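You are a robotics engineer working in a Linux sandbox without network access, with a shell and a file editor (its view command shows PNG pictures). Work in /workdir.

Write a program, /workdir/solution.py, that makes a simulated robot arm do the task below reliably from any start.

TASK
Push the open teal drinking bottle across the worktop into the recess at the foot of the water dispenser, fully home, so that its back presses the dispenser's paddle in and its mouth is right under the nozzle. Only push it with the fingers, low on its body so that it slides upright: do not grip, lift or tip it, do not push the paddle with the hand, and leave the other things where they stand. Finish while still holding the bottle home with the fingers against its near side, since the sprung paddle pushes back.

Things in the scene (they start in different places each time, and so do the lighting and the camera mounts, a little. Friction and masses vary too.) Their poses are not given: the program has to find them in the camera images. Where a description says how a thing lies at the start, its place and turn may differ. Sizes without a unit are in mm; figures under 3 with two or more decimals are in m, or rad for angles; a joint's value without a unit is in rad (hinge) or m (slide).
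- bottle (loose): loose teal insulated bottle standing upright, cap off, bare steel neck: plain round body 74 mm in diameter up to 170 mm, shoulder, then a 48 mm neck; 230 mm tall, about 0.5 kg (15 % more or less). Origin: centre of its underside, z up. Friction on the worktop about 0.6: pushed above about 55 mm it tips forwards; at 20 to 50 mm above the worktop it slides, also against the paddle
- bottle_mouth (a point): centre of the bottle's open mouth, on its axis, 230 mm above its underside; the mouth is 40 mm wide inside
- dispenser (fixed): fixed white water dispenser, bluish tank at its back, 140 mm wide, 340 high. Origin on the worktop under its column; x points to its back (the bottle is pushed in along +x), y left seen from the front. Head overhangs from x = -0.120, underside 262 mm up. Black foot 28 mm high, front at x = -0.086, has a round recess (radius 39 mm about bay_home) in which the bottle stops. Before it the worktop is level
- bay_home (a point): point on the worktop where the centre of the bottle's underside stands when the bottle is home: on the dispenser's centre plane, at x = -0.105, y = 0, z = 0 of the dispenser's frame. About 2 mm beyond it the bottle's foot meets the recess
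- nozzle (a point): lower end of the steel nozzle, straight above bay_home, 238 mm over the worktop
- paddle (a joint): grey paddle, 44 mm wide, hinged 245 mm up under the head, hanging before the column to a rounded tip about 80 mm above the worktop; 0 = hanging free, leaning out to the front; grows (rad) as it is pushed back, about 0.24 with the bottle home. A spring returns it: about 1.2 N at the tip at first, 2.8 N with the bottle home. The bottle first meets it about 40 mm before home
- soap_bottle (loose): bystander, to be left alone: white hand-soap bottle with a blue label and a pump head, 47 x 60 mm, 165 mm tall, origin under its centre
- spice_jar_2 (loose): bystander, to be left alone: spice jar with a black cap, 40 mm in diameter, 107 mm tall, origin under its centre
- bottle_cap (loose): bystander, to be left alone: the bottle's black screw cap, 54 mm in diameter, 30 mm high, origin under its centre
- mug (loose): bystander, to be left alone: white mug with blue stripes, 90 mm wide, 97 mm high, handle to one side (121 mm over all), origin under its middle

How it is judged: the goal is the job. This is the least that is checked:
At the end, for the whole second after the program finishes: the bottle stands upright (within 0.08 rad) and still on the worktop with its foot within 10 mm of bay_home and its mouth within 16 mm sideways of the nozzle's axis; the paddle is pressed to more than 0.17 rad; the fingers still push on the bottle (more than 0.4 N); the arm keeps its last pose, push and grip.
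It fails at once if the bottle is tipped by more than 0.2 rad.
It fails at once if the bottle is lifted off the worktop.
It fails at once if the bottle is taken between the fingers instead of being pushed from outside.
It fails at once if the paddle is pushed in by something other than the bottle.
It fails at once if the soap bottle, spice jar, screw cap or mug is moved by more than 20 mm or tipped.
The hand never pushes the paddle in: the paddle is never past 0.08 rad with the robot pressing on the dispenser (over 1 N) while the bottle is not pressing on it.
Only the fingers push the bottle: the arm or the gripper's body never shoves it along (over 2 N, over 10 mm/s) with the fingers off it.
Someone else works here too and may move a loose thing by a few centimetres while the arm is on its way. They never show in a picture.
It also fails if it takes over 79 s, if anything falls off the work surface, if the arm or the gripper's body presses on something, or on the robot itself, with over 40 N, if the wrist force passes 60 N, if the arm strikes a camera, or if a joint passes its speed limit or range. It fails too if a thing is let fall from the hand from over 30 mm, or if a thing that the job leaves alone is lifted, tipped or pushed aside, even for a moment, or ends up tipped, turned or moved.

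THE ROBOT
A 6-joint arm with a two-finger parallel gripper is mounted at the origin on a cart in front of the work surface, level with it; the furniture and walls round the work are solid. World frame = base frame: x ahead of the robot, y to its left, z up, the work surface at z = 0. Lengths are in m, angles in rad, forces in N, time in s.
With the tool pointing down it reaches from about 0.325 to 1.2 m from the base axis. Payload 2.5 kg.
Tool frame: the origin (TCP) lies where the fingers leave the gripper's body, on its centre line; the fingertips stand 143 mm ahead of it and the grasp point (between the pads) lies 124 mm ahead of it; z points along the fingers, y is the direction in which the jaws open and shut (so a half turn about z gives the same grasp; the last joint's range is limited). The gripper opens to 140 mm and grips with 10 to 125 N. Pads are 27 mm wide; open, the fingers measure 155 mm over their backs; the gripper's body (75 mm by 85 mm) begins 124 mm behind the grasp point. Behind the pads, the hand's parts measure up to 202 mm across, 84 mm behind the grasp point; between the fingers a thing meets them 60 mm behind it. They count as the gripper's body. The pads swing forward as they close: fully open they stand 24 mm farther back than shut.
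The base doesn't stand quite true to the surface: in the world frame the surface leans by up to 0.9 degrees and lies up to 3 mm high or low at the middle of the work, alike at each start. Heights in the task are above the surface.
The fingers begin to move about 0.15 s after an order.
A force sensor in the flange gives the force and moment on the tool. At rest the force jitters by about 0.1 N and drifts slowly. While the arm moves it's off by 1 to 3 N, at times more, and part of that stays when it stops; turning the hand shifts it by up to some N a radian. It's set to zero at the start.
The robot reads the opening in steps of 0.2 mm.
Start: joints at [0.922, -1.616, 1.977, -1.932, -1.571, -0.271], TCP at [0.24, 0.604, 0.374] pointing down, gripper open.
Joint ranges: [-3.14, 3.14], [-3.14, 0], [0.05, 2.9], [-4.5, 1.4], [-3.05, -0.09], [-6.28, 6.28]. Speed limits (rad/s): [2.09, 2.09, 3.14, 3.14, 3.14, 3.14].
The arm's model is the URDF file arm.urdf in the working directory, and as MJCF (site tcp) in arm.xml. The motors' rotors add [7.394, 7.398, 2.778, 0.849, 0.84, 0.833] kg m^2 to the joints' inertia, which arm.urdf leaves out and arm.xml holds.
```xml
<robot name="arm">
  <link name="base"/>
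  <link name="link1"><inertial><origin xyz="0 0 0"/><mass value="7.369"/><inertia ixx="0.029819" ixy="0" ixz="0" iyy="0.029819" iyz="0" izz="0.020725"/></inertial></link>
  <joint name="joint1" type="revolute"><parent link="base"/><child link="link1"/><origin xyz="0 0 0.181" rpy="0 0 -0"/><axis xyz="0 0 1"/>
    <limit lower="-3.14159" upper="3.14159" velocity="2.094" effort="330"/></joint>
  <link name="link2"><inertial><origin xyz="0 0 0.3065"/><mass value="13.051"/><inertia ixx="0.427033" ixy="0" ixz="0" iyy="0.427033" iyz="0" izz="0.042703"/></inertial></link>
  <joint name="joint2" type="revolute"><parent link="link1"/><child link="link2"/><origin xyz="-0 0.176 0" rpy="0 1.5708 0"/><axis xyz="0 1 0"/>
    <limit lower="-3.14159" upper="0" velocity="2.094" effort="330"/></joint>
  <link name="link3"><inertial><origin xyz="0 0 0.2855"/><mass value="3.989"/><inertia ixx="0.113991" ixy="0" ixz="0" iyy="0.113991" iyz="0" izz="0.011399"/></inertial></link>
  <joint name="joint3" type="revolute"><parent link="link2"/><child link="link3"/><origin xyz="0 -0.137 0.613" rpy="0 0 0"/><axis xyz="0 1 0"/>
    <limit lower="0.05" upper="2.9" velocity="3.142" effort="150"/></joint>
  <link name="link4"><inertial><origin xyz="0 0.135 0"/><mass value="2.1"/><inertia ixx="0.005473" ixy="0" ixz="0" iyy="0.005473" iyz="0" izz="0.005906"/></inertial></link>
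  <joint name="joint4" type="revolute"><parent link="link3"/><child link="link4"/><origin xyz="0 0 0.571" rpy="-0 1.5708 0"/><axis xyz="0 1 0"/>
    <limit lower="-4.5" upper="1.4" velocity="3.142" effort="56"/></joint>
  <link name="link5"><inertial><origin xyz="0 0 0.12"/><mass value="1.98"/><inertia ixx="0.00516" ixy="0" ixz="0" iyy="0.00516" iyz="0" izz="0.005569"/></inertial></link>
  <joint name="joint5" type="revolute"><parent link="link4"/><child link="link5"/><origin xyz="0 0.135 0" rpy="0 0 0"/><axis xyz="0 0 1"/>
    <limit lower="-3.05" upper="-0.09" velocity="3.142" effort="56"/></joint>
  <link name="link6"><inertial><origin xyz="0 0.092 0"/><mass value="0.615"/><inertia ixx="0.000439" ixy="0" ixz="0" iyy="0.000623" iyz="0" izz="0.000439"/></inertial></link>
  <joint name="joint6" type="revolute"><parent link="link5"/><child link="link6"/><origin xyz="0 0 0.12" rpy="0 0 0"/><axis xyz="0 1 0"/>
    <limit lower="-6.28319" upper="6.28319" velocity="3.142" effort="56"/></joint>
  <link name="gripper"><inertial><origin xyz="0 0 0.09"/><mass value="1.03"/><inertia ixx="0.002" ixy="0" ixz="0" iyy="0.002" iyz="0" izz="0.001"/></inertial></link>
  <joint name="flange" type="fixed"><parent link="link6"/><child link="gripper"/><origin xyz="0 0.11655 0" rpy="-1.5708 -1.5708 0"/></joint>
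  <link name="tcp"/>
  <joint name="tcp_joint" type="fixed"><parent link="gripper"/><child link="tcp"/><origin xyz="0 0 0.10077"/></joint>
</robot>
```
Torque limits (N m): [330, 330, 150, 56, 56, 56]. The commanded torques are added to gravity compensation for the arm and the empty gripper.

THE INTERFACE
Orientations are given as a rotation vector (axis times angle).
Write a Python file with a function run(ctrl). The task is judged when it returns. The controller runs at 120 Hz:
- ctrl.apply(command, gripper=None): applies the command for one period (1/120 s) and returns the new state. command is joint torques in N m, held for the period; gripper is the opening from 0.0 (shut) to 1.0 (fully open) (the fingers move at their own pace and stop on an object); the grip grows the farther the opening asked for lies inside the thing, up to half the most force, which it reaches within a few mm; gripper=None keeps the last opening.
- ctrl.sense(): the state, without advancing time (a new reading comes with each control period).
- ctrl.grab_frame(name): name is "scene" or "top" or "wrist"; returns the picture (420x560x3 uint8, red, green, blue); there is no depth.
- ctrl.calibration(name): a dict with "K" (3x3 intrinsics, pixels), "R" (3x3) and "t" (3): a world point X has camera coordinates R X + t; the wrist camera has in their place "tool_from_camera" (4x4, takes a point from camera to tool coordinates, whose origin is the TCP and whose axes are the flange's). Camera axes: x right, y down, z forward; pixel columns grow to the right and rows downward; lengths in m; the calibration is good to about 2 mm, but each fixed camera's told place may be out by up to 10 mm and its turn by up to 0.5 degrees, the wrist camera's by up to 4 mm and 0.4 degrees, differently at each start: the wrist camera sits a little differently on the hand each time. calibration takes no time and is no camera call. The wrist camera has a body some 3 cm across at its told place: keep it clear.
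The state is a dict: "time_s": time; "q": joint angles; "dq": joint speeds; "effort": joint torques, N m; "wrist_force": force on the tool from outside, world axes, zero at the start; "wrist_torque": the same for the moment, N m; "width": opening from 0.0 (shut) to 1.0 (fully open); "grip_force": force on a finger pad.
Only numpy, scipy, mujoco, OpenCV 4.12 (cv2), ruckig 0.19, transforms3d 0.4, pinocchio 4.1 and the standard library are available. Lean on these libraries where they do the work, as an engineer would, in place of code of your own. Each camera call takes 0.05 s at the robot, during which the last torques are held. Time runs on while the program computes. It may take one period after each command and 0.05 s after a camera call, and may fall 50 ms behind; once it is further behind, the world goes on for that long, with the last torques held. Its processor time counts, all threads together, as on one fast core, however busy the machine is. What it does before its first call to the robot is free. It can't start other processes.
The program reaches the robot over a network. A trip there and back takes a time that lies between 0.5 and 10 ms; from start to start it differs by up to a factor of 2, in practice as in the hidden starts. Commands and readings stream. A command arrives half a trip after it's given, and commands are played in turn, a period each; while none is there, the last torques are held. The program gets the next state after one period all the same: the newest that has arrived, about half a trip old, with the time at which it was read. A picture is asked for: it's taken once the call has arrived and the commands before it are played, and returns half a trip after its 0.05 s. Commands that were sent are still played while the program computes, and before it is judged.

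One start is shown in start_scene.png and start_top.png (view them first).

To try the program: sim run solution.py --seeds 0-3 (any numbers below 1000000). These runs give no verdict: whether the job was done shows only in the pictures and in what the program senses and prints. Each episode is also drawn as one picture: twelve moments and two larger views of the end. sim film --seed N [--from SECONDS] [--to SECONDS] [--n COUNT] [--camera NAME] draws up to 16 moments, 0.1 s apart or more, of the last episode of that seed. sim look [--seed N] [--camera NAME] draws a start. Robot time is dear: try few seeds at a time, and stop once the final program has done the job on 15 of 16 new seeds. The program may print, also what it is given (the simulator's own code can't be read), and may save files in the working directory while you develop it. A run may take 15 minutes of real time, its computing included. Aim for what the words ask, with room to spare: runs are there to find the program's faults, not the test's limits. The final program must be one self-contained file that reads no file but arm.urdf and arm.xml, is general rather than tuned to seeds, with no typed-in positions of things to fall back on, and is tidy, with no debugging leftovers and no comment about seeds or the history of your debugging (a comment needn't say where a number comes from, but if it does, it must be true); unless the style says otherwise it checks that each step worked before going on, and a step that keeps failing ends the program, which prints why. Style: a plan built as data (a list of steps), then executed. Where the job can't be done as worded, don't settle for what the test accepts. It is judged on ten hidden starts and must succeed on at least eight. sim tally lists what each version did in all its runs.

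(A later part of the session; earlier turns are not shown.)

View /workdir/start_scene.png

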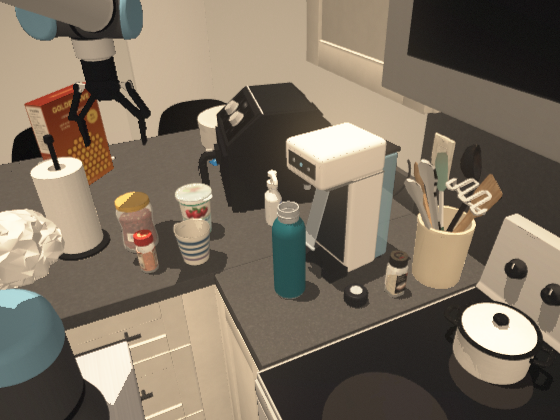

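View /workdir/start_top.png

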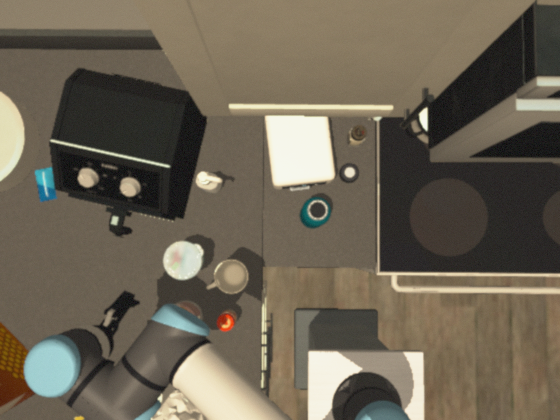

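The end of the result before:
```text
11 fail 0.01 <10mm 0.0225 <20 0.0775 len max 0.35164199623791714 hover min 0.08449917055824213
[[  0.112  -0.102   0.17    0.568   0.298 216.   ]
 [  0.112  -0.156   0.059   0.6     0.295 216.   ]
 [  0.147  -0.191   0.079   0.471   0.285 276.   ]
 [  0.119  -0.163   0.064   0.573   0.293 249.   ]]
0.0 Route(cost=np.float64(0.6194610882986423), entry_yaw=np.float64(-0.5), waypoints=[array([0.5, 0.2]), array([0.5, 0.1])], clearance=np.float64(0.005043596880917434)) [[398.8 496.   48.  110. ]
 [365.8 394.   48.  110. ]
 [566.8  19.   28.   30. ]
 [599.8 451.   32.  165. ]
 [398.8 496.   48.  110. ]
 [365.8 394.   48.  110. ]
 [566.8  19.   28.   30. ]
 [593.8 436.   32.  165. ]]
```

```bash
cd /workdir; sed -n 1,100p solution.py; echo ...; sed -n '/^class Arm/,$p' solution.py; python -m pyflakes solution.py 2>&1 | head; awk 'length>105' solution.py | wc -l; wc -l solution.py
```

```text
"""Push the teal bottle into the water dispenser's recess and hold it there.

The fixed cameras give the rough layout, the wrist camera the exact places of the
dispenser and the bottle. The shut fingers, leaning so that only their tips touch,
push in short strokes with a look after each, and the last millimetres go by force.
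PLAN, at the end of the file, lists the steps.

A hand pose is (x, y, z, yaw, tilt, roll): the place of the fingertips' front edge, the
heading in which it pushes, and how far the hand leans back and to its right.
"""
from collections import namedtuple
from pathlib import Path

import cv2
import mujoco
import numpy as np
from scipy.interpolate import CubicSpline
from scipy.optimize import least_squares
from scipy.spatial.transform import Rotation

cv2.setNumThreads(1)

# Robot
DT = 1 / 120
JOINT_SPEED = 0.5 * np.array([2.09, 2.09, 3.14, 3.14, 3.14, 3.14])
JOINT_ACCELERATION = 3.0
SERVO_RATE, SERVO_DAMPING, SERVO_INTEGRAL = 18.0, 0.9, 3.0
SPEED_TRUST = 0.22                      # weight of each speed reading in the speed estimate
TIP = np.array([0.0135, 0.0, 0.143])    # front edge of the shut fingertips, tool frame
TIP_HALF_WIDTH = 0.0072
HAND_SPHERES = np.array(                # x, y, z, radius in the tool frame
    [(0, 0, z, r) for z, r in [(0.135, 0.015), (0.112, 0.016), (0.09, 0.02), (0.0, 0.04),
                               (-0.04, 0.043), (-0.08, 0.043), (-0.12, 0.048), (-0.17, 0.05)]]
    + [(0, side * y, z, 0.02) for side in (-1, 1)
       for y, z in [(0.018, 0.066), (0.032, 0.034), (0.047, 0.0)]]
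    + [(0.065, 0.024, -0.081, 0.022)])

# Bottle and dispenser; the dispenser's parts are boxes (low, high) in its own frame
BOTTLE_RADIUS, BOTTLE_BODY = 0.037, 0.165
FOOT_ROUNDING = 0.001
HOME_X, HEAD_X, HEAD_HALF_WIDTH, HEAD_TOP = -0.105, -0.120, 0.07, 0.34
HEAD = ((HEAD_X, -0.07, 0.262), (0.06, 0.07, HEAD_TOP))
COLUMN = ((-0.035, -0.07, 0.0), (0.14, 0.07, HEAD_TOP))
FOOT = ((-0.086, -0.07, 0.0), (0.0, 0.07, 0.028))
PADDLE = ((-0.108, -0.026, 0.075), (-0.035, 0.026, 0.262))
PADDLE_REACH = 0.040                    # the bottle meets the paddle this far before home
DISPENSER_EDGES = [                     # seen from the front, the brighter side is on the left
    ((-0.1205, 0.046, 0.3190), (-0.1205, -0.046, 0.3190)),      # black panel on the head
    ((-0.1205, -0.05, 0.3160), (-0.1205, -0.05, 0.2880)),
    ((-0.1205, -0.046, 0.2850), (-0.1205, 0.046, 0.2850)),
    ((-0.1205, 0.05, 0.2880), (-0.1205, 0.05, 0.3160)),
    ((-0.034, -0.056, 0.115), (-0.034, -0.056, 0.040)),         # black plate on the column
    ((-0.034, -0.052, 0.034), (-0.034, 0.052, 0.034)),
    ((-0.034, 0.056, 0.040), (-0.034, 0.056, 0.115)),
    ((-0.072, 0.022, 0.180), (-0.098, 0.022, 0.095)),           # sides of the paddle
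    ((-0.098, -0.022, 0.095), (-0.072, -0.022, 0.180))]
FINGERTIP_EDGES = [                     # the same, for the wrist camera's view of the tips
    ((0.0135, -0.005, 0.143), (0.0135, 0.005, 0.143)),
    ((0.012, TIP_HALF_WIDTH, 0.143), (0.002, TIP_HALF_WIDTH, 0.143)),
    ((0.0135, -TIP_HALF_WIDTH, 0.115), (0.0135, -TIP_HALF_WIDTH, 0.138))]

# Bystanders show from above as a mark that is brighter at one radius than at another,
# in all of 16 directions but for a few gaps.
Bystander = namedtuple("Bystander", "name count radius height mark_height bright dark gaps contrast")
BYSTANDERS = [Bystander("mug or tub", 3, 0.048, 0.11, 0.10, 0.042, 0.054, 3, 0.15),
              Bystander("screw cap", 1, 0.028, 0.03, 0.03, 0.008, 0.021, 1, 0.30),
              Bystander("soap bottle", 1, 0.032, 0.165, 0.11, 0.016, 0.040, 4, 0.25)]
JAR_RADIUS, JAR_HEIGHT = 0.024, 0.11

# The built-in surroundings, world frame: keep-out boxes, and the L-shaped worktop
FURNITURE = [((0.67, -0.1, 0.45), (1.1, 0.45, 1.5)),            # wall cabinet
             ((0.58, -0.9, 0.49), (1.1, -0.01, 1.5)),           # microwave
             ((0.49, 0.485, 0.0), (0.85, 0.85, 0.34))]          # air fryer
WORKTOP_EDGE_X = 0.375
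WORKTOP = [((WORKTOP_EDGE_X, -0.02), (0.76, 0.48)), ((0.2, 0.3), (0.48, 0.6))]

# Pushing
PUSH_HEIGHT = 0.036
TRAVEL_HEIGHT = 0.37
DESCENT_HEIGHTS = (0.25, 0.19, 0.12, PUSH_HEIGHT)
DESCENT_GAPS = (0.045, 0.03, 0.018)     # between fingers and bottle: the widest that fits
TURN_GAP, AIM_GAP = 0.005, 0.002
TILT_FAR, TILT_HOME = np.radians([15, 23])
SIDE_LEANS = np.radians([11, 0, 5])     # choices for leaning away from the dispenser
STROKE, BAY_STROKE = 0.02, 0.01
GATE_X = HOME_X - PADDLE_REACH - 0.016  # the bottle is on the centre line from here on
MIN_CLEARANCE, GOOD_CLEARANCE = 0.004, 0.035
SEAT_FORCE = 11.0
TIME_LIMIT = 75.0


class StepFailed(Exception):
    """A step did not have the effect it should."""


def require(condition, why):
    if not condition:
        raise StepFailed(why)


...
class Arm:
    """Computed-torque servo with smooth hand moves, and the cameras."""

    def __init__(self, ctrl, model):
        self.ctrl, self.model, self.data = ctrl, model, mujoco.MjData(model)
        self.state = ctrl.sense()
        self.q = np.array(self.state["q"])
        self.dq = np.zeros(6)           # estimated joint speeds
        self.load = np.zeros(6)         # integral part of the torque
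        self.torque = np.zeros(6)       # smoothed command
        self.force = np.zeros(3)        # smoothed wrist force
        self.opening = None
        tool = self.forward(self.q)
        self.pose = np.r_[tool.to_parent(TIP), tool.yaw, 0.0, 0.0]
        told = np.array(ctrl.calibration("wrist")["tool_from_camera"])
        self.told_mount = self.mount = Frame(told[:3, :3], told[:3, 3])

    def forward(self, q):
        self.data.qpos[:] = q
        mujoco.mj_kinematics(self.model, self.data)
        mujoco.mj_comPos(self.model, self.data)
        return Frame(self.data.site_xmat[0].reshape(3, 3).copy(), self.data.site_xpos[0].copy())

    def inverse(self, pose, q):
        goal, jacobian = tool_frame(pose), np.zeros((6, 6))
        for _ in range(20):
            tool = self.forward(q)
            error = np.r_[goal.origin - tool.origin,
                          Rotation.from_matrix(goal.rotation @ tool.rotation.T).as_rotvec()]
            if length(error) < 1e-7:
                break
            mujoco.mj_jacSite(self.model, self.data, jacobian[:3], jacobian[3:], 0)
            q = q + np.clip(np.linalg.solve(jacobian, error), -0.3, 0.3)
        low, high = self.model.jnt_range.T
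        require(length(error) < 1e-5 and np.all((q > low + 0.01) & (q < high - 0.01)),
                "a pose is out of the arm's reach")
        return q

    def skeleton(self):
        """The joints' places from the base to the fingertips."""
        tip = self.forward(self.state["q"]).to_parent(TIP)
        return np.vstack([self.data.xpos[1:], tip])

    def send(self, torque):
        self.state = self.ctrl.apply(torque, self.opening)
        self.torque += 0.1 * (torque - self.torque)
        self.force += 0.25 * (self.state["wrist_force"] - self.force)

    def servo(self, q, dq=0.0, ddq=0.0, springy=False):
        """One control period. A springy arm gives way to further load.

        The damping acts on a speed predicted from the commands and only gently corrected
        by the readings: fed back raw and late, they would make the arm ring near 30 Hz.
        """
        self.dq += SPEED_TRUST * (self.state["dq"] - self.dq)
        self.forward(q)
        mujoco.mj_makeM(self.model, self.data)
        pull = SERVO_RATE ** 2 * (self.q - self.state["q"])
        acceleration = ddq + pull + 2 * SERVO_DAMPING * SERVO_RATE * (dq - self.dq)
        self.dq += acceleration * DT
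        torque, spring = np.zeros(6), np.zeros(6)
        mujoco.mj_mulM(self.model, self.data, torque, acceleration)
        mujoco.mj_mulM(self.model, self.data, spring, pull)
        if not springy:
            self.load += SERVO_INTEGRAL * DT * spring
        self.q = q
        self.send(torque + self.load)

    def hold(self, seconds=DT, springy=False):
        for _ in range(round(seconds / DT)):
            self.servo(self.q, springy=springy)

    def coast(self):
        """Leave a steady torque on the joints while the program looks or thinks."""
        self.send(self.load)

    def move(self, poses, speed, guard=np.inf):
        """Move smoothly through the poses; back off if the force changes by more than `guard`."""
        poses = np.vstack([self.pose, poses])
        legs = np.diff(poses, axis=0)
        travel = np.r_[0, np.cumsum(length(legs[:, :3]) + 0.12 * length(legs[:, 3:]) + 1e-6)]
        knots = np.linspace(0, 1, 4 + int(travel[-1] / 0.02))

        def pose_at(s):
            return np.array([np.interp(s * travel[-1], travel, column) for column in poses.T])

        joints = [self.q]
        for knot in knots[1:]:
            joints.append(self.inverse(pose_at(knot), joints[-1]))
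        spline = CubicSpline(knots, joints)
        duration = max(0.25 + travel[-1] / speed,
                       1.875 * (np.abs(spline(knots, 1)) / JOINT_SPEED).max(),
                       np.sqrt(5.8 * np.abs(spline(knots, 1)).max() / JOINT_ACCELERATION))

        start_force, phase, rate, blocked = self.force.copy(), 0.0, 1 / duration, False
        while phase < 1 and rate > 0.05 / duration:
            blocked = blocked or length(self.force - start_force) > guard
            rate *= 0.8 if blocked else 1.0
            phase = min(1.0, phase + rate * DT)
            s = phase ** 3 * (10 - 15 * phase + 6 * phase ** 2)
            ds = 30 * (phase * (1 - phase)) ** 2 * rate
            dds = 60 * phase * (1 - phase) * (1 - 2 * phase) * rate ** 2
            self.servo(spline(s), spline(s, 1) * ds, spline(s, 2) * ds ** 2 + spline(s, 1) * dds)
        self.pose = pose_at(s)
        if blocked:
            self.move(pose_at(s - 0.012 / travel[-1]), 0.1)
            raise StepFailed("the hand met something unexpected")

    def press(self, yaw, zero, force, limit):
        """Creep along `yaw`, yielding sideways and up, until the push settles at `force`."""
        axes, start, settled = level_frame((0, 0), yaw).rotation, self.pose[:3].copy(), 0.0
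        travel, reach = np.zeros(3), np.array([limit, 0.003, 0.004])
        for _ in range(round(5.0 / DT)):
            push = (zero - self.force) @ axes
            settled = settled + DT if abs(force - push[0]) < 1.0 else 0.0
            if settled > 0.4 or travel[0] >= limit:
                break
            speed = np.clip([0.0015, 0.0004, 0.0008] * ([force, 0, 0] - push), -0.006, 0.006)
            travel = np.clip(travel + speed * DT, -reach, reach)
            self.pose[:3] = start + axes @ travel
            q = self.inverse(self.pose, self.q)
            self.servo(q, (q - self.q) / DT, springy=True)
        self.hold(0.3, springy=True)

        # Take the push over as a steady load, so that it stays on while the program looks.
        self.load, self.q = self.torque.copy(), np.array(self.state["q"])
        self.dq[:] = 0
        self.pose[:3] = self.forward(self.q).to_parent(TIP)
        self.hold(0.2, springy=True)
        return (zero - self.force) @ axes[:, 0]

    def look(self, name, settle=0.12):
        self.hold(settle)
        self.coast()
        tool = self.forward(self.state["q"])
        image, calibration = self.ctrl.grab_frame(name), self.ctrl.calibration(name)
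        self.state = self.ctrl.sense()
        K = np.array(calibration["K"])
        if name == "wrist":
            return View(image, K, tool, self.mount)
        rotation = np.array(calibration["R"]).T
        return View(image, K, level_frame((0, 0), 0), Frame(rotation, -rotation @ calibration["t"]))


# ---------------------------------------------------------------- the job

class Job:
    """What has been found out so far, and the steps of the plan."""

    def __init__(self, arm):
        self.arm = arm
        self.bottle = self.rough_dispenser = self.layout = self.route = self.free_force = None
        self.overviews, self.route_used = [], False

    def take_overview(self):
        self.overviews.append((self.arm.look("top"), self.arm.skeleton()))

    def see_bottle(self, span=0.05):
        """Update the bottle's place from the wrist camera; return how far off it was."""
        require(self.arm.state["time_s"] < TIME_LIMIT, "out of time")
        expected = self.bottle
        self.bottle, lean = find_bottle(self.arm.look("wrist"), self.layout.dispenser, expected, span)
        self.arm.hold(0.03)
        require(lean < 0.06, f"the bottle leans by {lean:.2f} rad")
        return length(self.bottle - expected)

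    def survey(self):
        self.bottle = spot_bottle(self.arm.look("scene"))
        self.take_overview()
        self.rough_dispenser = spot_dispenser(self.overviews[-1][0], self.bottle)

    def rise_and_shut(self):
        arm = self.arm
        arm.opening = 0.0
        arm.move(np.r_[arm.pose[0] + 0.03, arm.pose[1], TRAVEL_HEIGHT, arm.pose[3:]], 0.15)
        arm.hold(0.2)
        require(arm.state["width"] < 0.02, "the fingers did not shut")

    def measure(self):
        """Fix the dispenser from two wrist pictures, and map the bystanders round it."""
        arm, rough, views = self.arm, self.rough_dispenser, []
        x, y, _ = rough.to_parent([HEAD_X, 0, 0])
        right = max(y - 0.06, 0.13)
        arm.mount = arm.told_mount
        for side, yaw in ((right + 0.13, -0.15), (right, 0.0)):
            arm.move(np.array([x - 0.135, side, 0.34, yaw, np.radians(32), 0.0]), 0.3)
            views.append(arm.look("wrist", settle=0.25))
        self.take_overview()
        dispenser, arm.mount = measure_dispenser(views, rough)
        arm.hold(0.1)
        arm.coast()
        bystanders = np.vstack([spot_bystanders(view, rough, self.bottle, robot)
                                for view, robot in self.overviews])
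        top_camera_error = (x, y) - dispenser.to_parent([HEAD_X, 0, HEAD_TOP])[:2]
        bystanders[:, :2] -= top_camera_error
        jar = spot_spice_jar([view._replace(mount=arm.mount) for view in views], dispenser, self.bottle)
        self.layout = Layout(dispenser, [*bystanders, *jar])
        arm.hold(0.1)

    def adopt(self, route):
        require(route.clearance >= MIN_CLEARANCE, "no route for the bottle leaves the hand enough room")
        self.route = route

    def get_behind_bottle(self):
        """Choose a route from a close look, and come down beside the bottle, watching it."""
        arm = self.arm
        if arm.pose[2] < 0.3:
            arm.move(np.r_[arm.pose[:2], TRAVEL_HEIGHT, arm.pose[3:]], 0.2)
        arm.move(self.layout.push_pose(self.bottle, 0.0, 0.035, TRAVEL_HEIGHT), 0.25)
        self.see_bottle(span=0.08)
        self.layout, route = plan_approach(self.layout, arm.pose, self.bottle, arm.hold)
        self.adopt(route)

        layout, planned, yaw = self.layout, self.bottle, route.entry_yaw
        gap = next(gap for gap in DESCENT_GAPS
                   if layout.entry_clearance(arm.pose, planned, yaw, gap) >= min(route.clearance, 0.02))
        arm.move(layout.push_pose(planned, yaw, gap, TRAVEL_HEIGHT), 0.25)
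        for height, clear in [*((z, gap) for z in DESCENT_HEIGHTS), (PUSH_HEIGHT, 0.012)]:
            arm.move(layout.push_pose(self.bottle, yaw, clear, height), 0.15, guard=12)
            self.see_bottle(span=0.06)
            require(length(self.bottle - planned) < 0.008, "the bottle has been moved")

    def move_near_bottle(self, poses, speed, guard):
        poses = np.atleast_2d(poses)
        room = min(0.0, self.layout.hand_clearance(self.arm.pose[None]))
        require(self.layout.hand_clearance(poses) >= room, "there is no room for the hand")
        self.arm.move(poses, speed, guard)

    def line_up(self, yaw):
        """Swing the fingers round the bottle, clear of it, to push squarely along `yaw`."""
        arm = self.arm
        turn, ahead = yaw - arm.pose[3], heading(arm.pose[3])
        gap = TURN_GAP if abs(turn) > 0.2 else AIM_GAP
        back = gap + BOTTLE_RADIUS - (self.bottle - arm.pose[:2]) @ ahead
        if back > 0:
            arm.move(arm.pose - np.r_[back * ahead, np.zeros(4)], 0.05)
        yaws = arm.pose[3] + np.linspace(0, turn, 2 + int(abs(turn) / 0.1))
        self.move_near_bottle(self.layout.push_pose(self.bottle, yaws[1:], gap), 0.1, 12 + 8 * abs(turn))
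        if abs(turn) > 0.2:
            self.see_bottle()

    def off_centre(self):
        """How far the bottle stands to the left of the fingers' line of push."""
        return (self.bottle - self.arm.pose[:2]) @ heading(self.arm.pose[3] + np.pi / 2)

    def stroke(self, distance, speed, sideways=0.0):
        """Push the bottle straight on. Shifting the fingers rolls it about half as far."""
        ahead, left = heading(self.arm.pose[3] + np.array([0, np.pi / 2]))
        target = self.bottle + distance * ahead + (sideways - self.off_centre()) * left
        self.move_near_bottle(self.layout.push_pose(target, self.arm.pose[3]), speed, 14)
        self.bottle = self.bottle + distance * ahead + 0.5 * sideways * left
        require(self.see_bottle() < 0.008, "the bottle did not follow the fingers")

    def push_to(self, goal, course):
        """Push until level with the goal, steering a little either side of the course."""
        while (left := (goal - self.bottle) @ heading(course)) > 0.002:
            astray = (goal - self.bottle) @ heading(course + np.pi / 2)
            require(abs(astray) < 0.012, "the bottle has left its route")
            limit = np.interp(self.route.clearance, [MIN_CLEARANCE, 0.02], [0.05, 0.2])
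            yaw = course + np.clip(astray / max(left, 0.015), -limit, limit)
            if abs(yaw - self.arm.pose[3]) > 0.04 or abs(self.off_centre()) > 0.002:
                self.line_up(yaw)
            self.stroke(left / np.ceil(left / STROKE), 0.04)

    def push_to_centre_line(self):
        if self.route_used:
            self.see_bottle()
            self.adopt(self.layout.plan_route(self.bottle, {self.arm.pose[3]: np.inf}, self.arm.hold))
        self.route_used, corner = True, self.bottle
        for waypoint in self.route.waypoints:
            self.push_to(waypoint, bearing(waypoint - corner))
            corner = waypoint
        require(self.layout.faces_bay(self.bottle), "the bottle is off the centre line")

    def push_to_paddle(self):
        """Face the dispenser and bring the bottle up to just short of the paddle."""
        layout = self.layout
        self.see_bottle()
        self.line_up(layout.dispenser.yaw)
        self.push_to(layout.on_centre_line(HOME_X - PADDLE_REACH - 0.003), layout.dispenser.yaw)
        self.line_up(layout.dispenser.yaw)
        self.arm.hold(0.2)
        self.free_force = self.arm.force.copy()
        require(layout.faces_bay(self.bottle), "the bottle is off the centre line")

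    def push_into_bay(self):
        """Push against the paddle to just short of home, never letting go of the bottle."""
        self.see_bottle()
        while (left := HOME_X - 0.005 - self.layout.local(self.bottle)[0]) > 0.002:
            astray, off = self.layout.local(self.bottle)[1], self.off_centre()
            shift = np.clip(-1.5 * astray, 2 * (off - 0.004), 2 * (off + 0.004))
            self.stroke(left / np.ceil(left / BAY_STROKE), 0.03, np.clip(shift, -0.003, 0.003))
        astray = self.layout.local(self.bottle)[1]
        require(abs(astray) < 0.006, f"the bottle is {1000 * astray:.0f} mm off the centre line")

    def seat(self):
        """Press the bottle against the recess and confirm that it is home."""
        arm = self.arm
        force = arm.press(self.layout.dispenser.yaw, self.free_force, SEAT_FORCE, limit=0.02)
        require(force > SEAT_FORCE - 2, "the bottle did not come up against the recess")
        self.bottle, lean = find_bottle(arm.look("wrist", settle=0), self.layout.dispenser, self.bottle, 0.02)
        arm.hold(0.4, springy=True)
        x, y = self.layout.local(self.bottle) - (HOME_X, 0)
        summary = (f"{1000 * x:+.1f} mm along and {1000 * y:+.1f} mm across from home, "
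                   f"leaning {lean:.3f} rad, held with {force:.1f} N")
        require(-0.002 < x < 0.007 and abs(y) < 0.005 and lean < 0.04, f"the bottle stopped {summary}")
        print(f"Bottle seated {summary}")


Step = namedtuple("Step", "name action tries")

PLAN = [
    Step("find the bottle and the dispenser", Job.survey, 3),
    Step("rise and shut the fingers", Job.rise_and_shut, 2),
    Step("measure the dispenser", Job.measure, 2),
    Step("get behind the bottle", Job.get_behind_bottle, 3),
    Step("push the bottle onto the centre line", Job.push_to_centre_line, 3),
    Step("push the bottle up to the paddle", Job.push_to_paddle, 2),
    Step("push the bottle into the bay", Job.push_into_bay, 3),
    Step("seat the bottle and hold it", Job.seat, 2),
]


def attempt(step, job):
    for number in range(1, step.tries + 1):
        try:
            step.action(job)
            return True
        except StepFailed as why:
            print(f"'{step.name}' failed (try {number} of {step.tries}): {why}")
            job.arm.hold(0.2)
    return False


def run(ctrl):
    model = mujoco.MjModel.from_xml_path(str(Path(__file__).with_name("arm.xml")))
    job = Job(Arm(ctrl, model))
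    for step in PLAN:
        if not attempt(step, job):
            print(f"Stopping: could not {step.name}.")
            return
2
899 solution.py
```

```bash
cd /workdir; python - <<'E'
s=open('solution.py').read()
s=s.replace('''    model = mujoco.MjModel.from_xml_path(str(Path(__file__).with_name("arm.xml")))
    job = Job(Arm(ctrl, model))
''','''    job = Job(Arm(ctrl, mujoco.MjModel.from_xml_path("arm.xml")))
''').replace("from pathlib import Path\n","")
s=s.replace('''        self.bottle, lean = find_bottle(arm.look("wrist", settle=0), self.layout.dispenser, self.bottle, 0.02)
''','''        view = arm.look("wrist", settle=0)
        self.bottle, lean = find_bottle(view, self.layout.dispenser, self.bottle, 0.02)
''')
open('solution.py','w').write(s)
E
grep -nE '^\s*(def|class) ' solution.py | awk '{print $3}' | cut -d'(' -f1 | sort | uniq -d; sed -n '100,/^class Arm/p' solution.py; md5sum solution.py
```

```bash
cd /workdir; sim run solution.py --seeds 200-203
```

```text

__init__
dispenser,
residual
# ---------------------------------------------------------------- geometry

def heading(yaw):
    return np.stack([np.cos(yaw), np.sin(yaw)], -1)


def bearing(vector):
    return np.arctan2(vector[..., 1], vector[..., 0])


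def length(vector):
    return np.linalg.norm(vector, axis=-1)


def with_height(xy, z):
    shape = np.broadcast_shapes(np.shape(xy)[:-1], np.shape(z))
    return np.concatenate([np.broadcast_to(xy, shape + (2,)),
                           np.broadcast_to(z, shape)[..., None]], -1)


def points_along(edges, count):
    """Evenly spaced points on line segments, and the same a little farther along."""
    start, end = np.moveaxis(np.array(edges, float), 1, 0)
    points = np.linspace(start, end, count, axis=1)
    return points.reshape(-1, 3), (points + 0.01 * (end - start)[:, None]).reshape(-1, 3)


def box_distance(points, box):
    low, high = np.array(box)[:, :points.shape[-1]]
    outside = np.maximum(low - points, points - high)
    return length(np.maximum(outside, 0)) + np.minimum(outside.max(-1), 0)


class Frame(namedtuple("Frame", "rotation origin")):
    """A rigid frame, given in its parent's coordinates."""

    def to_parent(self, points):
        return np.asarray(points) @ self.rotation.T + self.origin

    def to_local(self, points):
        return (np.asarray(points) - self.origin) @ self.rotation

    def child(self, other):
        return Frame(self.rotation @ other.rotation, self.to_parent(other.origin))

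    def nudged(self, twist):
        return self.child(Frame(cv2.Rodrigues(np.array(twist[3:], float))[0], np.array(twist[:3])))

    @property
    def yaw(self):
        return bearing(self.rotation[:, 0])

    def floor(self, xy):
        """Height of the frame's z = 0 plane at xy."""
        normal = self.rotation[:, 2]
        return self.origin[2] - (xy - self.origin[:2]) @ normal[:2] / normal[2]


def level_frame(xy, yaw):
    return Frame(Rotation.from_euler("z", yaw).as_matrix(), np.r_[xy, 0.0])


def tool_frame(pose):
    """The tool frame for a hand pose, or a stack of frames for a stack of poses."""
    angles = pose[..., [3, 5, 4]] * [1, 1, -1]
    rotation = Rotation.from_euler("ZXY", angles).as_matrix() * [1, -1, -1]
    return Frame(rotation, pose[..., :3] - rotation @ TIP)


# ---------------------------------------------------------------- vision

class View(namedtuple("View", "image K carrier mount")):
    """A picture, taken by a camera at `mount` on `carrier` (the tool, or the world)."""

    @property
    def camera(self):
        return self.carrier.child(self.mount)

    def project(self, points):
        pixels = self.camera.to_local(points) @ self.K.T
        return pixels[..., :2] / np.maximum(pixels[..., 2:], 1e-3)

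    def on_plane(self, pixel, z):
        ray = self.camera.rotation @ np.linalg.solve(self.K, [*pixel, 1.0])
        return (self.camera.origin + ray * (z - self.camera.origin[2]) / ray[2])[:2]


def brightness(image):
    return cv2.cvtColor(image, cv2.COLOR_RGB2GRAY).astype(np.float32)


def log_brightness(image):
    return cv2.GaussianBlur(np.log(brightness(image) + 15), (0, 0), 0.7)


def teal_excess(image):
    red, green, blue = cv2.split(cv2.GaussianBlur(image.astype(np.float32), (0, 0), 0.7))
    return np.minimum(green, 1.15 * blue) - red - np.maximum(blue - 1.2 * green, 0)


def teal_share(image):
    return np.clip(teal_excess(image) / (image[..., 1] + np.float32(12)), 0, 0.4)


def sample(channel, pixels):
    """Bilinear values at the pixels; NaN outside the picture."""
    grid = pixels.reshape(len(pixels), -1, 2).astype(np.float32)
    values = cv2.remap(channel, grid, None, cv2.INTER_LINEAR,
                       borderMode=cv2.BORDER_CONSTANT, borderValue=np.nan)
    return values.reshape(pixels.shape[:-1])


def left_normals(pixels, pixels_ahead):
    tangent = pixels_ahead - pixels
    return tangent[..., ::-1] * [1, -1] / np.maximum(length(tangent), 1e-9)[..., None]


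class EdgeMatch:
    """The strongest rise in `channel` within `reach` pixels across each model point."""

    def __init__(self, channel, pixels, pixels_ahead, reach, contrast):
        self.normal = left_normals(pixels, pixels_ahead)
        across = np.arange(-reach - 1.5, reach + 1.6, 0.5)
        line = pixels[:, None] + across[:, None] * self.normal[:, None]
        tangent = (self.normal[:, ::-1] * [1, -1])[:, None]
        profile = sum(sample(channel, line + k * tangent) for k in (-1, 0, 1)) / 3
        rise = np.nan_to_num(profile[:, 4:] - profile[:, :-4])
        peak = 1 + rise[:, 1:-1].argmax(1)
        before, top, after = (rise[np.arange(len(peak)), peak + k] for k in (-1, 0, 1))
        shift = 0.25 * (after - before) / np.maximum(2 * top - before - after, 1e-6)
        self.found = (top > contrast) & (top >= before) & (top >= after)
        self.target = pixels + np.where(self.found, across[peak + 2] + shift, 0)[:, None] * self.normal

    def error(self, pixels):
        return ((pixels - self.target) * self.normal).sum(-1) * self.found

    def residual(self, pixels, scale):
        """Errors under a Cauchy loss, so that hidden edges do not pull."""
        error = self.error(pixels) / scale
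        return np.sign(error) * np.sqrt(np.log1p(error ** 2))

    def agreeing(self, pixels, tolerance=1.2):
        return self.found & (np.abs(self.error(pixels)) < tolerance)


def square_grid(half_size, spacing):
    ticks = np.arange(-half_size, half_size + spacing / 2, spacing)
    return np.stack(np.meshgrid(ticks, ticks, indexing="ij"), -1)


def bottle_outline(view, foot, up, radius=BOTTLE_RADIUS):
    """Points down the body's right side, round its foot and up its left side."""
    heights = np.r_[np.linspace(BOTTLE_BODY, 0.012, 16), np.full(14, 0.003),
                    np.linspace(0.012, BOTTLE_BODY, 16)]
    sweep = np.r_[np.ones(16), np.linspace(0.8, -0.8, 14), -np.ones(16)]
    eye = view.camera.origin - foot
    eye = (eye - (eye[..., 2] / up[2])[..., None] * up)[..., :2]
    half_angle = np.arccos(np.minimum(radius / length(eye), 0.99))
    angle = bearing(eye)[..., None] + half_angle[..., None] * sweep
    on_foot = (np.abs(sweep) < 1)[:, None]
    points = (foot[..., None, :] + heights[:, None] * up
              + with_height((radius - FOOT_ROUNDING * on_foot) * heading(angle), 0.0))
    along = np.where(on_foot, with_height(heading(angle - np.pi / 2), 0.0), -sweep[:, None] * up)
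    return points, points + 1e-3 * along


def find_bottle(view, surface, guess, span):
    """The centre of the bottle's foot within `span` of the guess, and how far it leans."""
    up = surface.rotation[:, 2]
    places = guess + square_grid(span, span / 12).reshape(-1, 2)
    feet = with_height(places, surface.floor(places))
    share = teal_share(view.image)
    inner, outer = (sample(share, view.project(bottle_outline(view, feet, up, r)[0][:, ::2]))
                    for r in (BOTTLE_RADIUS - 0.005, BOTTLE_RADIUS + 0.005))
    start = places[np.nan_to_num(inner - outer).sum(1).argmax()]

    def outline(p):
        foot = np.r_[p[:2], surface.floor(p[:2])]
        return [view.project(x) for x in bottle_outline(view, foot, up + np.r_[p[2:], 0])]

    outside, fit = -teal_excess(view.image), np.r_[start, 0, 0]
    for reach in (14, 4):
        match = EdgeMatch(outside, *outline(fit), reach, contrast=4)
        fit = least_squares(lambda p: np.r_[match.residual(outline(p)[0], reach / 4), p[2:] / 0.02],
                            fit, x_scale=[1, 1, 10, 10], method="lm", max_nfev=30, ftol=1e-3).x
    agreeing = match.agreeing(outline(fit)[0], tolerance=2.0)
    right, foot, left = (part.sum() for part in np.split(agreeing, [16, 30]))
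    require(min(right, left) >= 6 and foot >= 3, "the bottle's outline is not to be seen")
    return fit[:2], length(fit[2:])


def spot_bottle(view):
    """Rough place of the bottle: the most strongly teal patch in a side view."""
    share = teal_share(view.image)
    count, labels, _, centres = cv2.connectedComponentsWithStats((share > 0.22).astype(np.uint8))
    require(count > 1, "nothing teal in the scene picture")
    weight = np.bincount(labels.ravel(), np.maximum(share - 0.27, 0).ravel())
    guess = view.on_plane(centres[1 + weight[1:].argmax()], 0.095)
    return find_bottle(view, level_frame((0, 0), 0), guess, 0.04)[0]


def spot_dispenser(view, near):
    """Rough frame of the dispenser, from the front of its white head seen from above."""
    cell = 0.003
    places = near + square_grid(0.36, cell)
    plan = np.nan_to_num(sample(brightness(view.image), view.project(with_height(places, HEAD_TOP))))
    offsets = square_grid(36 * cell, cell)
    best = (-np.inf, None)
    for yaw in np.radians(np.arange(-35, 36, 2.5)):
        back, side = offsets @ heading(yaw), np.abs(offsets @ heading(yaw + np.pi / 2))
        inside = (back > 0) & (back < 0.06) & (side < HEAD_HALF_WIDTH)
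        around = (back > -0.015) & (back < 0.06) & (side < HEAD_HALF_WIDTH + 0.015) & ~inside
        score = cv2.filter2D(plan, -1, (inside / inside.sum() - around / around.sum()).astype(np.float32))
        score[places[..., 0] < WORKTOP_EDGE_X] = 0
        peak = np.unravel_index(score.argmax(), score.shape)
        if score[peak] > best[0]:
            best = (score[peak], level_frame(places[peak] - HEAD_X * heading(yaw), yaw))
    require(best[0] > 40, "no dispenser head in the top picture")
    return best[1]


def measure_dispenser(views, rough):
    """Fit the dispenser's frame and the wrist camera's true mount to wrist pictures."""
    model, tips = points_along(DISPENSER_EDGES, 12), points_along(FINGERTIP_EDGES, 6)
    channels = [brightness(view.image) for view in views]

    shifts = with_height(square_grid(0.033, 0.003).reshape(-1, 2), 0.0)
    best = (-np.inf, None)
    for turn in np.radians([-4, -2, 0, 2, 4]):
        frame = rough.nudged([0, 0, 0, 0, 0, turn])
        points, ahead = (frame.to_parent(x[::2]) for x in model)
        score = 0
        for view, channel in zip(views, channels):
            step = 4 * left_normals(view.project(points), view.project(ahead))
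            pixels = view.project(points + shifts[:, None])
            rise = np.nan_to_num(sample(channel, pixels + step) - sample(channel, pixels - step))
            score = score + np.clip(rise, -40, 40).sum(1)
        if score.max() > best[0]:
            best = (score.max(), Frame(frame.rotation, frame.origin + shifts[score.argmax()]))
    start = best[1]

    def pixels(p, which):
        frame, mount = start.nudged(p[:6]), views[0].mount.nudged(p[6:])
        return [view._replace(mount=mount).project(np.vstack([frame.to_parent(model[which]),
                                                              view.carrier.to_parent(tips[which])]))
                for view in views]

    spread = np.r_[0.02, 0.02, 0.003, 0.008, 0.008, 0.05, [0.002] * 3, [0.003] * 3]
    fit = np.zeros(12)
    for reach in (10, 6, 3, 2):
        matches = [EdgeMatch(*args, reach, contrast=8)
                   for args in zip(channels, pixels(fit, 0), pixels(fit, 1))]

        def residual(p):
            return np.concatenate([0.5 * match.residual(px, reach / 3)
                                   for match, px in zip(matches, pixels(p, 0))] + [p / spread])

        fit = least_squares(residual, fit, x_scale=spread, method="lm", max_nfev=100, ftol=1e-3).x

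    agreeing = np.mean([match.agreeing(px) for match, px in zip(matches, pixels(fit, 0))], 0)
    panel, lower, fingertips = np.split(agreeing, [4 * 12, len(model[0])])
    require(panel.mean() > 0.6 and lower.mean() > 0.25, "the dispenser's edges do not fit the pictures")
    require(fingertips.mean() > 0.3, "the fingertips are not to be seen")
    return start.nudged(fit[:6]), views[0].mount.nudged(fit[6:])


def standing_room(dispenser, bottle, cell):
    """A grid of places, and which of them are on the worktop and not yet taken."""
    places = (bottle + dispenser.origin[:2]) / 2 + square_grid(0.42, cell)
    local = dispenser.to_local(with_height(places, 0.0))[..., :2]
    return places, ((length(places - bottle) > 0.055) & (box_distance(local, COLUMN) > 0.01)
                    & (np.min([box_distance(places, box) for box in WORKTOP], 0) < 0))


def spot_spice_jar(views, dispenser, bottle):
    """A cylinder round the jar, if the wrist pictures show its black cap over its pale body."""
    places, free = standing_room(dispenser, bottle, 0.003)
    places, scores = places[free], []
    for view in views:
        light, facing = log_brightness(view.image), bearing(view.camera.origin[:2] - places)

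        def band(radius, z, turns=(-0.7, 0, 0.7)):
            return [sample(light, view.project(with_height(places + radius * heading(facing + turn), z)))
                    for turn in turns]

        cap, body = np.max(band(0.02, 0.096), 0), np.min(band(0.019, 0.076), 0)
        lid = np.max(band(0.014, 0.107, (-1.6, 1.6, 3.1)), 0)
        beside = np.min(band(0.028, 0.096, (-1.6, 1.6)), 0)
        scores.append(np.nan_to_num(np.min([body - cap, 2 * (body - lid), 3 * (beside - cap)], 0)))
    score = np.min(scores, 0)
    return [(*places[score.argmax()], JAR_RADIUS, JAR_HEIGHT)] if score.max() > 0.3 else []


def spot_bystanders(view, dispenser, bottle, robot):
    """Upright cylinders (x, y, radius, height) round the things seen from above."""
    cell, ring = 0.003, heading(np.linspace(0, 2 * np.pi, 16, endpoint=False))
    places, free = standing_room(dispenser, bottle, cell)
    light = log_brightness(view.image)
    in_sight = np.ones(light.shape, np.float32)
    cv2.polylines(in_sight, [view.project(robot).astype(np.int32)], False, 0, thickness=66)

    cylinders = []
    for thing in BYSTANDERS:
        pixels = view.project(with_height(places, thing.mark_height))
        plan = sample(light, pixels)

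        def shifted(offset):
            shift = np.float32([[1, 0, -offset[1] / cell], [0, 1, -offset[0] / cell]])
            return cv2.warpAffine(plan, shift, plan.shape, borderValue=np.nan)

        contrast = np.nan_to_num([shifted(thing.bright * d) - shifted(thing.dark * d) for d in ring])
        score = np.partition(contrast, thing.gaps, axis=0)[thing.gaps] * (sample(in_sight, pixels) > 0)
        for _ in range(thing.count):
            peak = np.unravel_index((score * free).argmax(), score.shape)
            if score[peak] < thing.contrast:
                break
            cylinders.append((*places[peak], thing.radius, thing.height))
            free &= length(places - places[peak]) > thing.radius + 0.015
    return np.reshape(cylinders, (-1, 4))


# ---------------------------------------------------------------- route planning

Route = namedtuple("Route", "cost entry_yaw waypoints clearance")


class Layout:
    """Where things stand, and how much room they leave the hand and the bottle."""

    def __init__(self, dispenser, bystanders, side_lean=0.0):
        self.dispenser, self.bystanders, self.side_lean = dispenser, bystanders, side_lean
        self.home = self.on_centre_line(HOME_X)

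    def on_centre_line(self, x):
        return self.dispenser.to_parent([x, 0, 0])[:2]

    def local(self, xy):
        return self.dispenser.to_local(with_height(xy, self.dispenser.floor(xy)))[..., :2]

    def faces_bay(self, bottle):
        """Whether gentle steering is enough to bring the bottle into the recess."""
        x, y = self.local(bottle)
        return abs(y) < 0.003 + 0.1 * (HOME_X - x)

    def push_pose(self, bottle, yaw, gap=0.0, height=PUSH_HEIGHT):
        """Hand poses behind a bottle. Near the dispenser the hand leans away from its head."""
        tip = bottle - (BOTTLE_RADIUS + gap) * heading(yaw)
        tilt = np.interp(length(bottle - self.home), [0.03, 0.10], [TILT_HOME, TILT_FAR])
        roll = (np.interp(self.local(bottle)[..., 0], [-0.25, -0.19], [0, self.side_lean])
                * np.sin(self.dispenser.yaw - yaw))
        return np.stack(np.broadcast_arrays(tip[..., 0], tip[..., 1],
                                            self.dispenser.floor(tip) + height, yaw, tilt, roll), -1)

    def hand_clearance(self, poses):
        """Least room round the hand and wrist, the arm's room for folding included."""
        tool = tool_frame(poses)
        hand = tool.origin[:, None] + HAND_SPHERES[:, :3] @ tool.rotation.transpose(0, 2, 1)
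        wrist = tool.origin - 0.2173 * tool.rotation[..., 2]
        swing = bearing(wrist) - np.arcsin(np.minimum(0.174 / length(wrist[:, :2]), 1))
        sideways = with_height(heading(swing + np.pi / 2), 0.0)
        outwards = np.cross(tool.rotation[..., 2], sideways)
        joint5 = wrist - 0.12 * outwards / length(outwards)[:, None]
        links = [wrist, (wrist + joint5) / 2] + [joint5 - d * sideways for d in (0, 0.07, 0.14)]
        centres = np.concatenate([hand, np.stack(links, 1)], 1)
        radii = np.r_[HAND_SPHERES[:, 3], [0.06] * len(links)]

        local = self.dispenser.to_local(centres)
        room = [box_distance(local, box) for box in (HEAD, COLUMN, FOOT, PADDLE)]
        room += [box_distance(centres, box) for box in FURNITURE]
        for x, y, radius, height in self.bystanders:
            beside, above = length(centres[..., :2] - (x, y)) - radius, centres[..., 2] - height
            room.append(np.hypot(np.maximum(beside, 0), np.maximum(above, 0)))
        fold = length(joint5 - 0.174 * sideways - (0, 0, 0.181)) - 0.16
        return min((np.min(room, 0) - radii).min(), fold.min())

    def bottle_clearance(self, places):
        room = [box_distance(self.local(places), box) + 0.015 for box in (FOOT, PADDLE)]
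        room.append(places[:, 0] - WORKTOP_EDGE_X + 0.015)
        room += [length(places - (x, y)) - radius for x, y, radius, _ in self.bystanders]
        return np.min(room, 0) - BOTTLE_RADIUS

    def route_clearance(self, bottle, entry_yaw, waypoints):
        """Least room while turning round the bottle and pushing it along the waypoints."""
        poses, places, here, yaw = [], [bottle], bottle, entry_yaw
        for there in waypoints:
            leg_yaw = bearing(there - here)
            leg = np.linspace(here, there, 2 + int(length(there - here) / 0.015))
            turn = np.linspace(yaw, leg_yaw, 2 + int(abs(leg_yaw - yaw) / 0.2))
            poses += [self.push_pose(here, turn, TURN_GAP), self.push_pose(leg, leg_yaw)]
            places.append(leg)
            here, yaw = there, leg_yaw
        poses += [self.push_pose(here, np.linspace(yaw, self.dispenser.yaw, 8), TURN_GAP),
                  self.push_pose(np.linspace(here, self.on_centre_line(GATE_X), 4), self.dispenser.yaw)]
        poses = np.vstack(poses)

        # A bottle that starts close to something is only asked not to get closer.
        room = self.bottle_clearance(np.vstack(places))
        bottle_room = room.min() + max(0.0, 2 * MIN_CLEARANCE - room[0])
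        return min(self.hand_clearance(poses), bottle_room)

    def entry_clearance(self, start, bottle, yaw, gap=DESCENT_GAPS[-1]):
        """Least room on the way from `start` to above the bottle's side, and down."""
        above = self.push_pose(bottle, yaw, gap, TRAVEL_HEIGHT)
        down = self.push_pose(bottle, yaw, gap, np.linspace(TRAVEL_HEIGHT, PUSH_HEIGHT, 14))
        return self.hand_clearance(np.vstack([np.linspace(start, above, 8), down]))

    def candidate_routes(self, bottle):
        """(effort, waypoints) of routes to the centre line: none needed, direct, or by a corner."""
        gates = [self.on_centre_line(GATE_X - back) for back in (0, 0.015, 0.035, 0.06, 0.09, -0.01)]
        corners = (bottle + gates[0]) / 2 + square_grid(0.1, 0.02).reshape(-1, 2)
        routes = [[]] if self.faces_bay(bottle) else []
        routes += [[gate] for gate in gates if length(gate - bottle) > 0.004]
        routes += [[corner, gate] for gate in gates[:3] for corner in corners
                   if min(length(corner - bottle), length(corner - gate)) > 0.025]
        rated = []
        for waypoints in routes:
            legs = np.diff([bottle, *waypoints, self.home], axis=0)
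            yaws = bearing(legs)
            if np.abs(yaws).max() < 2.5:
                effort = (length(legs).sum() + 0.02 * len(legs)
                          + 0.02 * np.abs(np.diff(yaws)).sum() + 0.04 * np.abs(yaws).max())
                rated.append((effort, waypoints))
        return sorted(rated, key=lambda route: route[0])

    def plan_route(self, bottle, entries, keep_alive):
        """The best trade of effort against room; `entries` maps entry headings to their room."""
        best = Route(np.inf, None, None, -np.inf)
        for number, (effort, waypoints) in enumerate(self.candidate_routes(bottle)):
            if effort >= best.cost:
                break
            if number % 3 == 0:
                keep_alive()
            first_yaw = bearing([*waypoints, self.home][0] - bottle)
            yaw = min(entries, key=lambda y: 0.02 * abs(y - first_yaw) + crowding(entries[y]))
            room = min(entries[yaw], self.route_clearance(bottle, yaw, waypoints))
            if effort + crowding(room) < best.cost:
                best = Route(effort + crowding(room), yaw, waypoints, room)
        return best


def crowding(room):
    return 200 * max(0.0, GOOD_CLEARANCE - room) ** 2 + (room < MIN_CLEARANCE)


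def plan_approach(layout, start, bottle, keep_alive):
    """The layout with the best side lean, and its route for a hand that comes from above."""
    plans = []
    for lean in SIDE_LEANS:
        leaning, entries = Layout(layout.dispenser, layout.bystanders, lean), {}
        for yaw in np.linspace(-1.5, 1.5, 13):
            entries[yaw] = leaning.entry_clearance(start, bottle, yaw)
            keep_alive()
        plans.append((leaning, leaning.plan_route(bottle, entries, keep_alive)))
    return min(plans, key=lambda plan: plan[1].cost)


# ---------------------------------------------------------------- arm control

class Arm:
8bf9f6f5a78e6c779edd34fb49bc9ab7  solution.py
```

```text
seed 200: ran (28.39 s, 0.32 s of it while the program computed)
  peaks (forces smoothed over 0.04 s; joint_speed as a share of its limit): {'wrist_N': 11.45, 'joint_speed': 0.42}
  printed:
    Bottle seated +3.2 mm along and -0.4 mm across from home, leaning 0.000 rad, held with 10.8 N
seed 201: ran (33.39 s, 0.32 s of it while the program computed)
  peaks (forces smoothed over 0.04 s; joint_speed as a share of its limit): {'wrist_N': 11.11, 'joint_speed': 0.44}
  printed:
    Bottle seated +3.0 mm along and +0.0 mm across from home, leaning 0.002 rad, held with 10.9 N
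seed 202: ran (27.67 s, 0.3 s of it while the program computed)
  peaks (forces smoothed over 0.04 s; joint_speed as a share of its limit): {'wrist_N': 11.41, 'joint_speed': 0.39}
  printed:
    Bottle seated +2.3 mm along and +0.1 mm across from home, leaning 0.001 rad, held with 11.2 N
seed 203: ran (45.99 s, 0.32 s of it while the program computed)
  peaks (forces smoothed over 0.04 s; joint_speed as a share of its limit): {'wrist_N': 10.92, 'joint_speed': 0.39}; upsets: ['bottle was moved 23 mm at 10.7 s']
  printed:
    'get behind the bottle' failed (try 1 of 3): the bottle has been moved
    Bottle seated +1.7 mm along and -0.4 mm across from home, leaning 0.002 rad, held with 10.8 N
seed 200 drawn, picture: /workdir/pics/film_20_200.png
seed 201 drawn, picture: /workdir/pics/film_20_201.png
seed 202 drawn, picture: /workdir/pics/film_20_202.png
seed 203 drawn, picture: /workdir/pics/film_20_203.png
4 run
```

View /workdir/pics/film_20_203.png

```bash
cd /workdir; sim run solution.py --seeds 204-207
```

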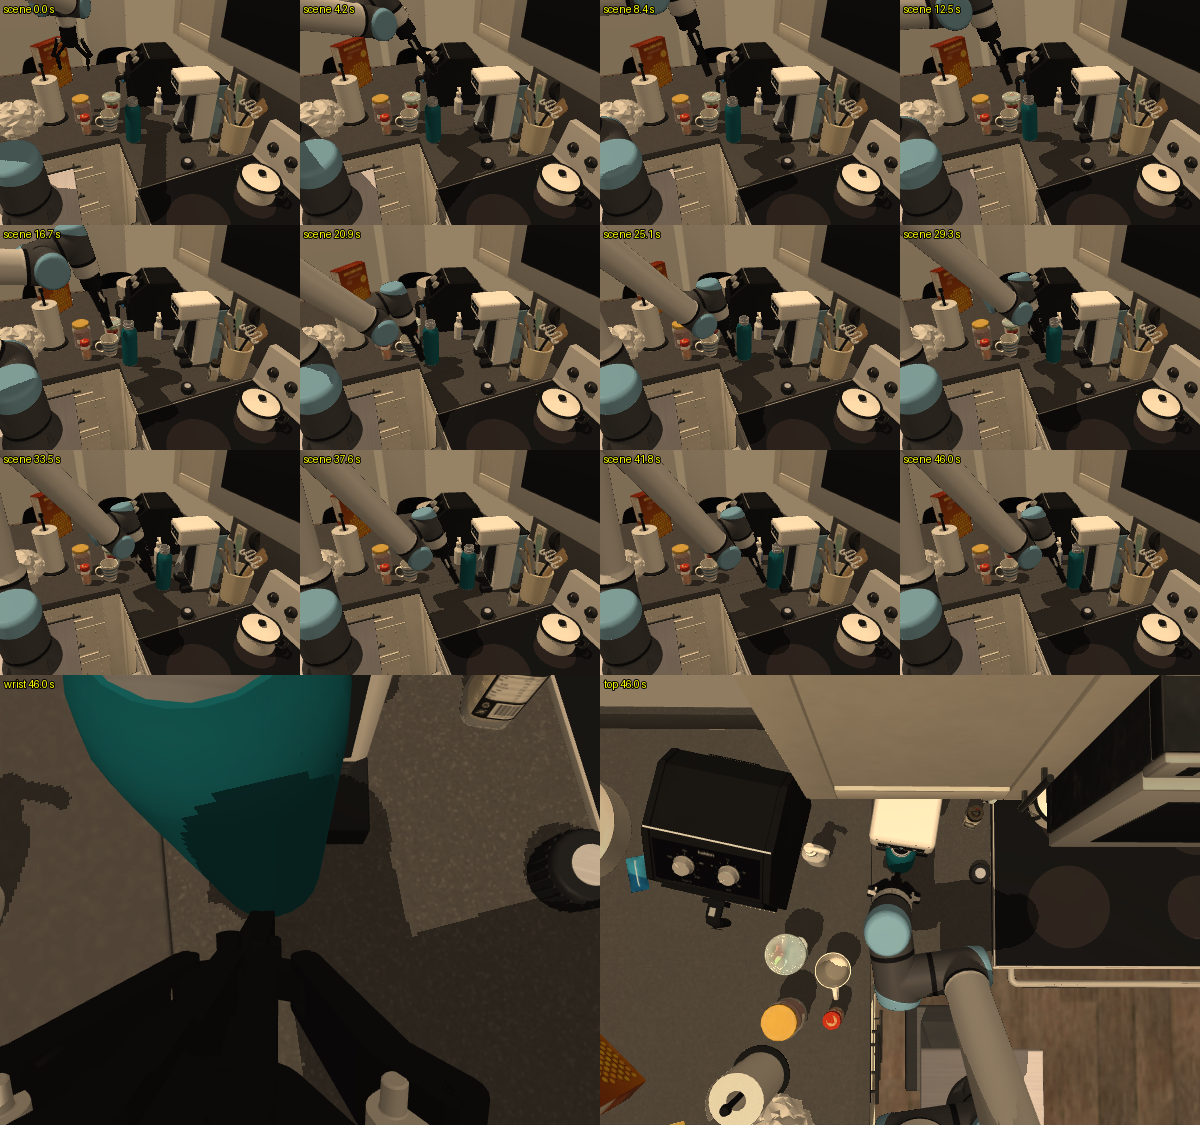

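```text
seed 204: ran (35.03 s, 0.32 s of it while the program computed)
  peaks (forces smoothed over 0.04 s; joint_speed as a share of its limit): {'wrist_N': 11.05, 'joint_speed': 0.49}
  printed:
    Bottle seated +3.3 mm along and -0.2 mm across from home, leaning 0.002 rad, held with 10.7 N
seed 205: ran (46.03 s, 0.33 s of it while the program computed)
  peaks (forces smoothed over 0.04 s; joint_speed as a share of its limit): {'wrist_N': 11.17, 'joint_speed': 0.46}; upsets: ['bottle was moved 21 mm at 11.4 s']
  printed:
    'get behind the bottle' failed (try 1 of 3): the bottle has been moved
    Bottle seated +3.3 mm along and -0.1 mm across from home, leaning 0.002 rad, held with 10.8 N
seed 206: ran (41.89 s, 0.29 s of it while the program computed)
  peaks (forces smoothed over 0.04 s; joint_speed as a share of its limit): {'wrist_N': 11.39, 'joint_speed': 0.5}; upsets: ['bottle was moved 22 mm at 11.9 s']
  printed:
    'get behind the bottle' failed (try 1 of 3): the bottle has been moved
    Bottle seated +3.2 mm along and -0.0 mm across from home, leaning 0.001 rad, held with 10.9 N
seed 207: ran (36.86 s, 0.32 s of it while the program computed)
  peaks (forces smoothed over 0.04 s; joint_speed as a share of its limit): {'wrist_N': 10.94, 'joint_speed': 0.42}; upsets: ['bottle was moved 16 mm at 10.1 s']
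  printed:
    'get behind the bottle' failed (try 1 of 3): the bottle has been moved
    Bottle seated +2.6 mm along and -0.0 mm across from home, leaning 0.001 rad, held with 11.0 N
seed 204 drawn, picture: /workdir/pics/film_24_204.png
seed 205 drawn, picture: /workdir/pics/film_24_205.png
seed 206 drawn, picture: /workdir/pics/film_24_206.png
seed 207 drawn, picture: /workdir/pics/film_24_207.png
4 run
```

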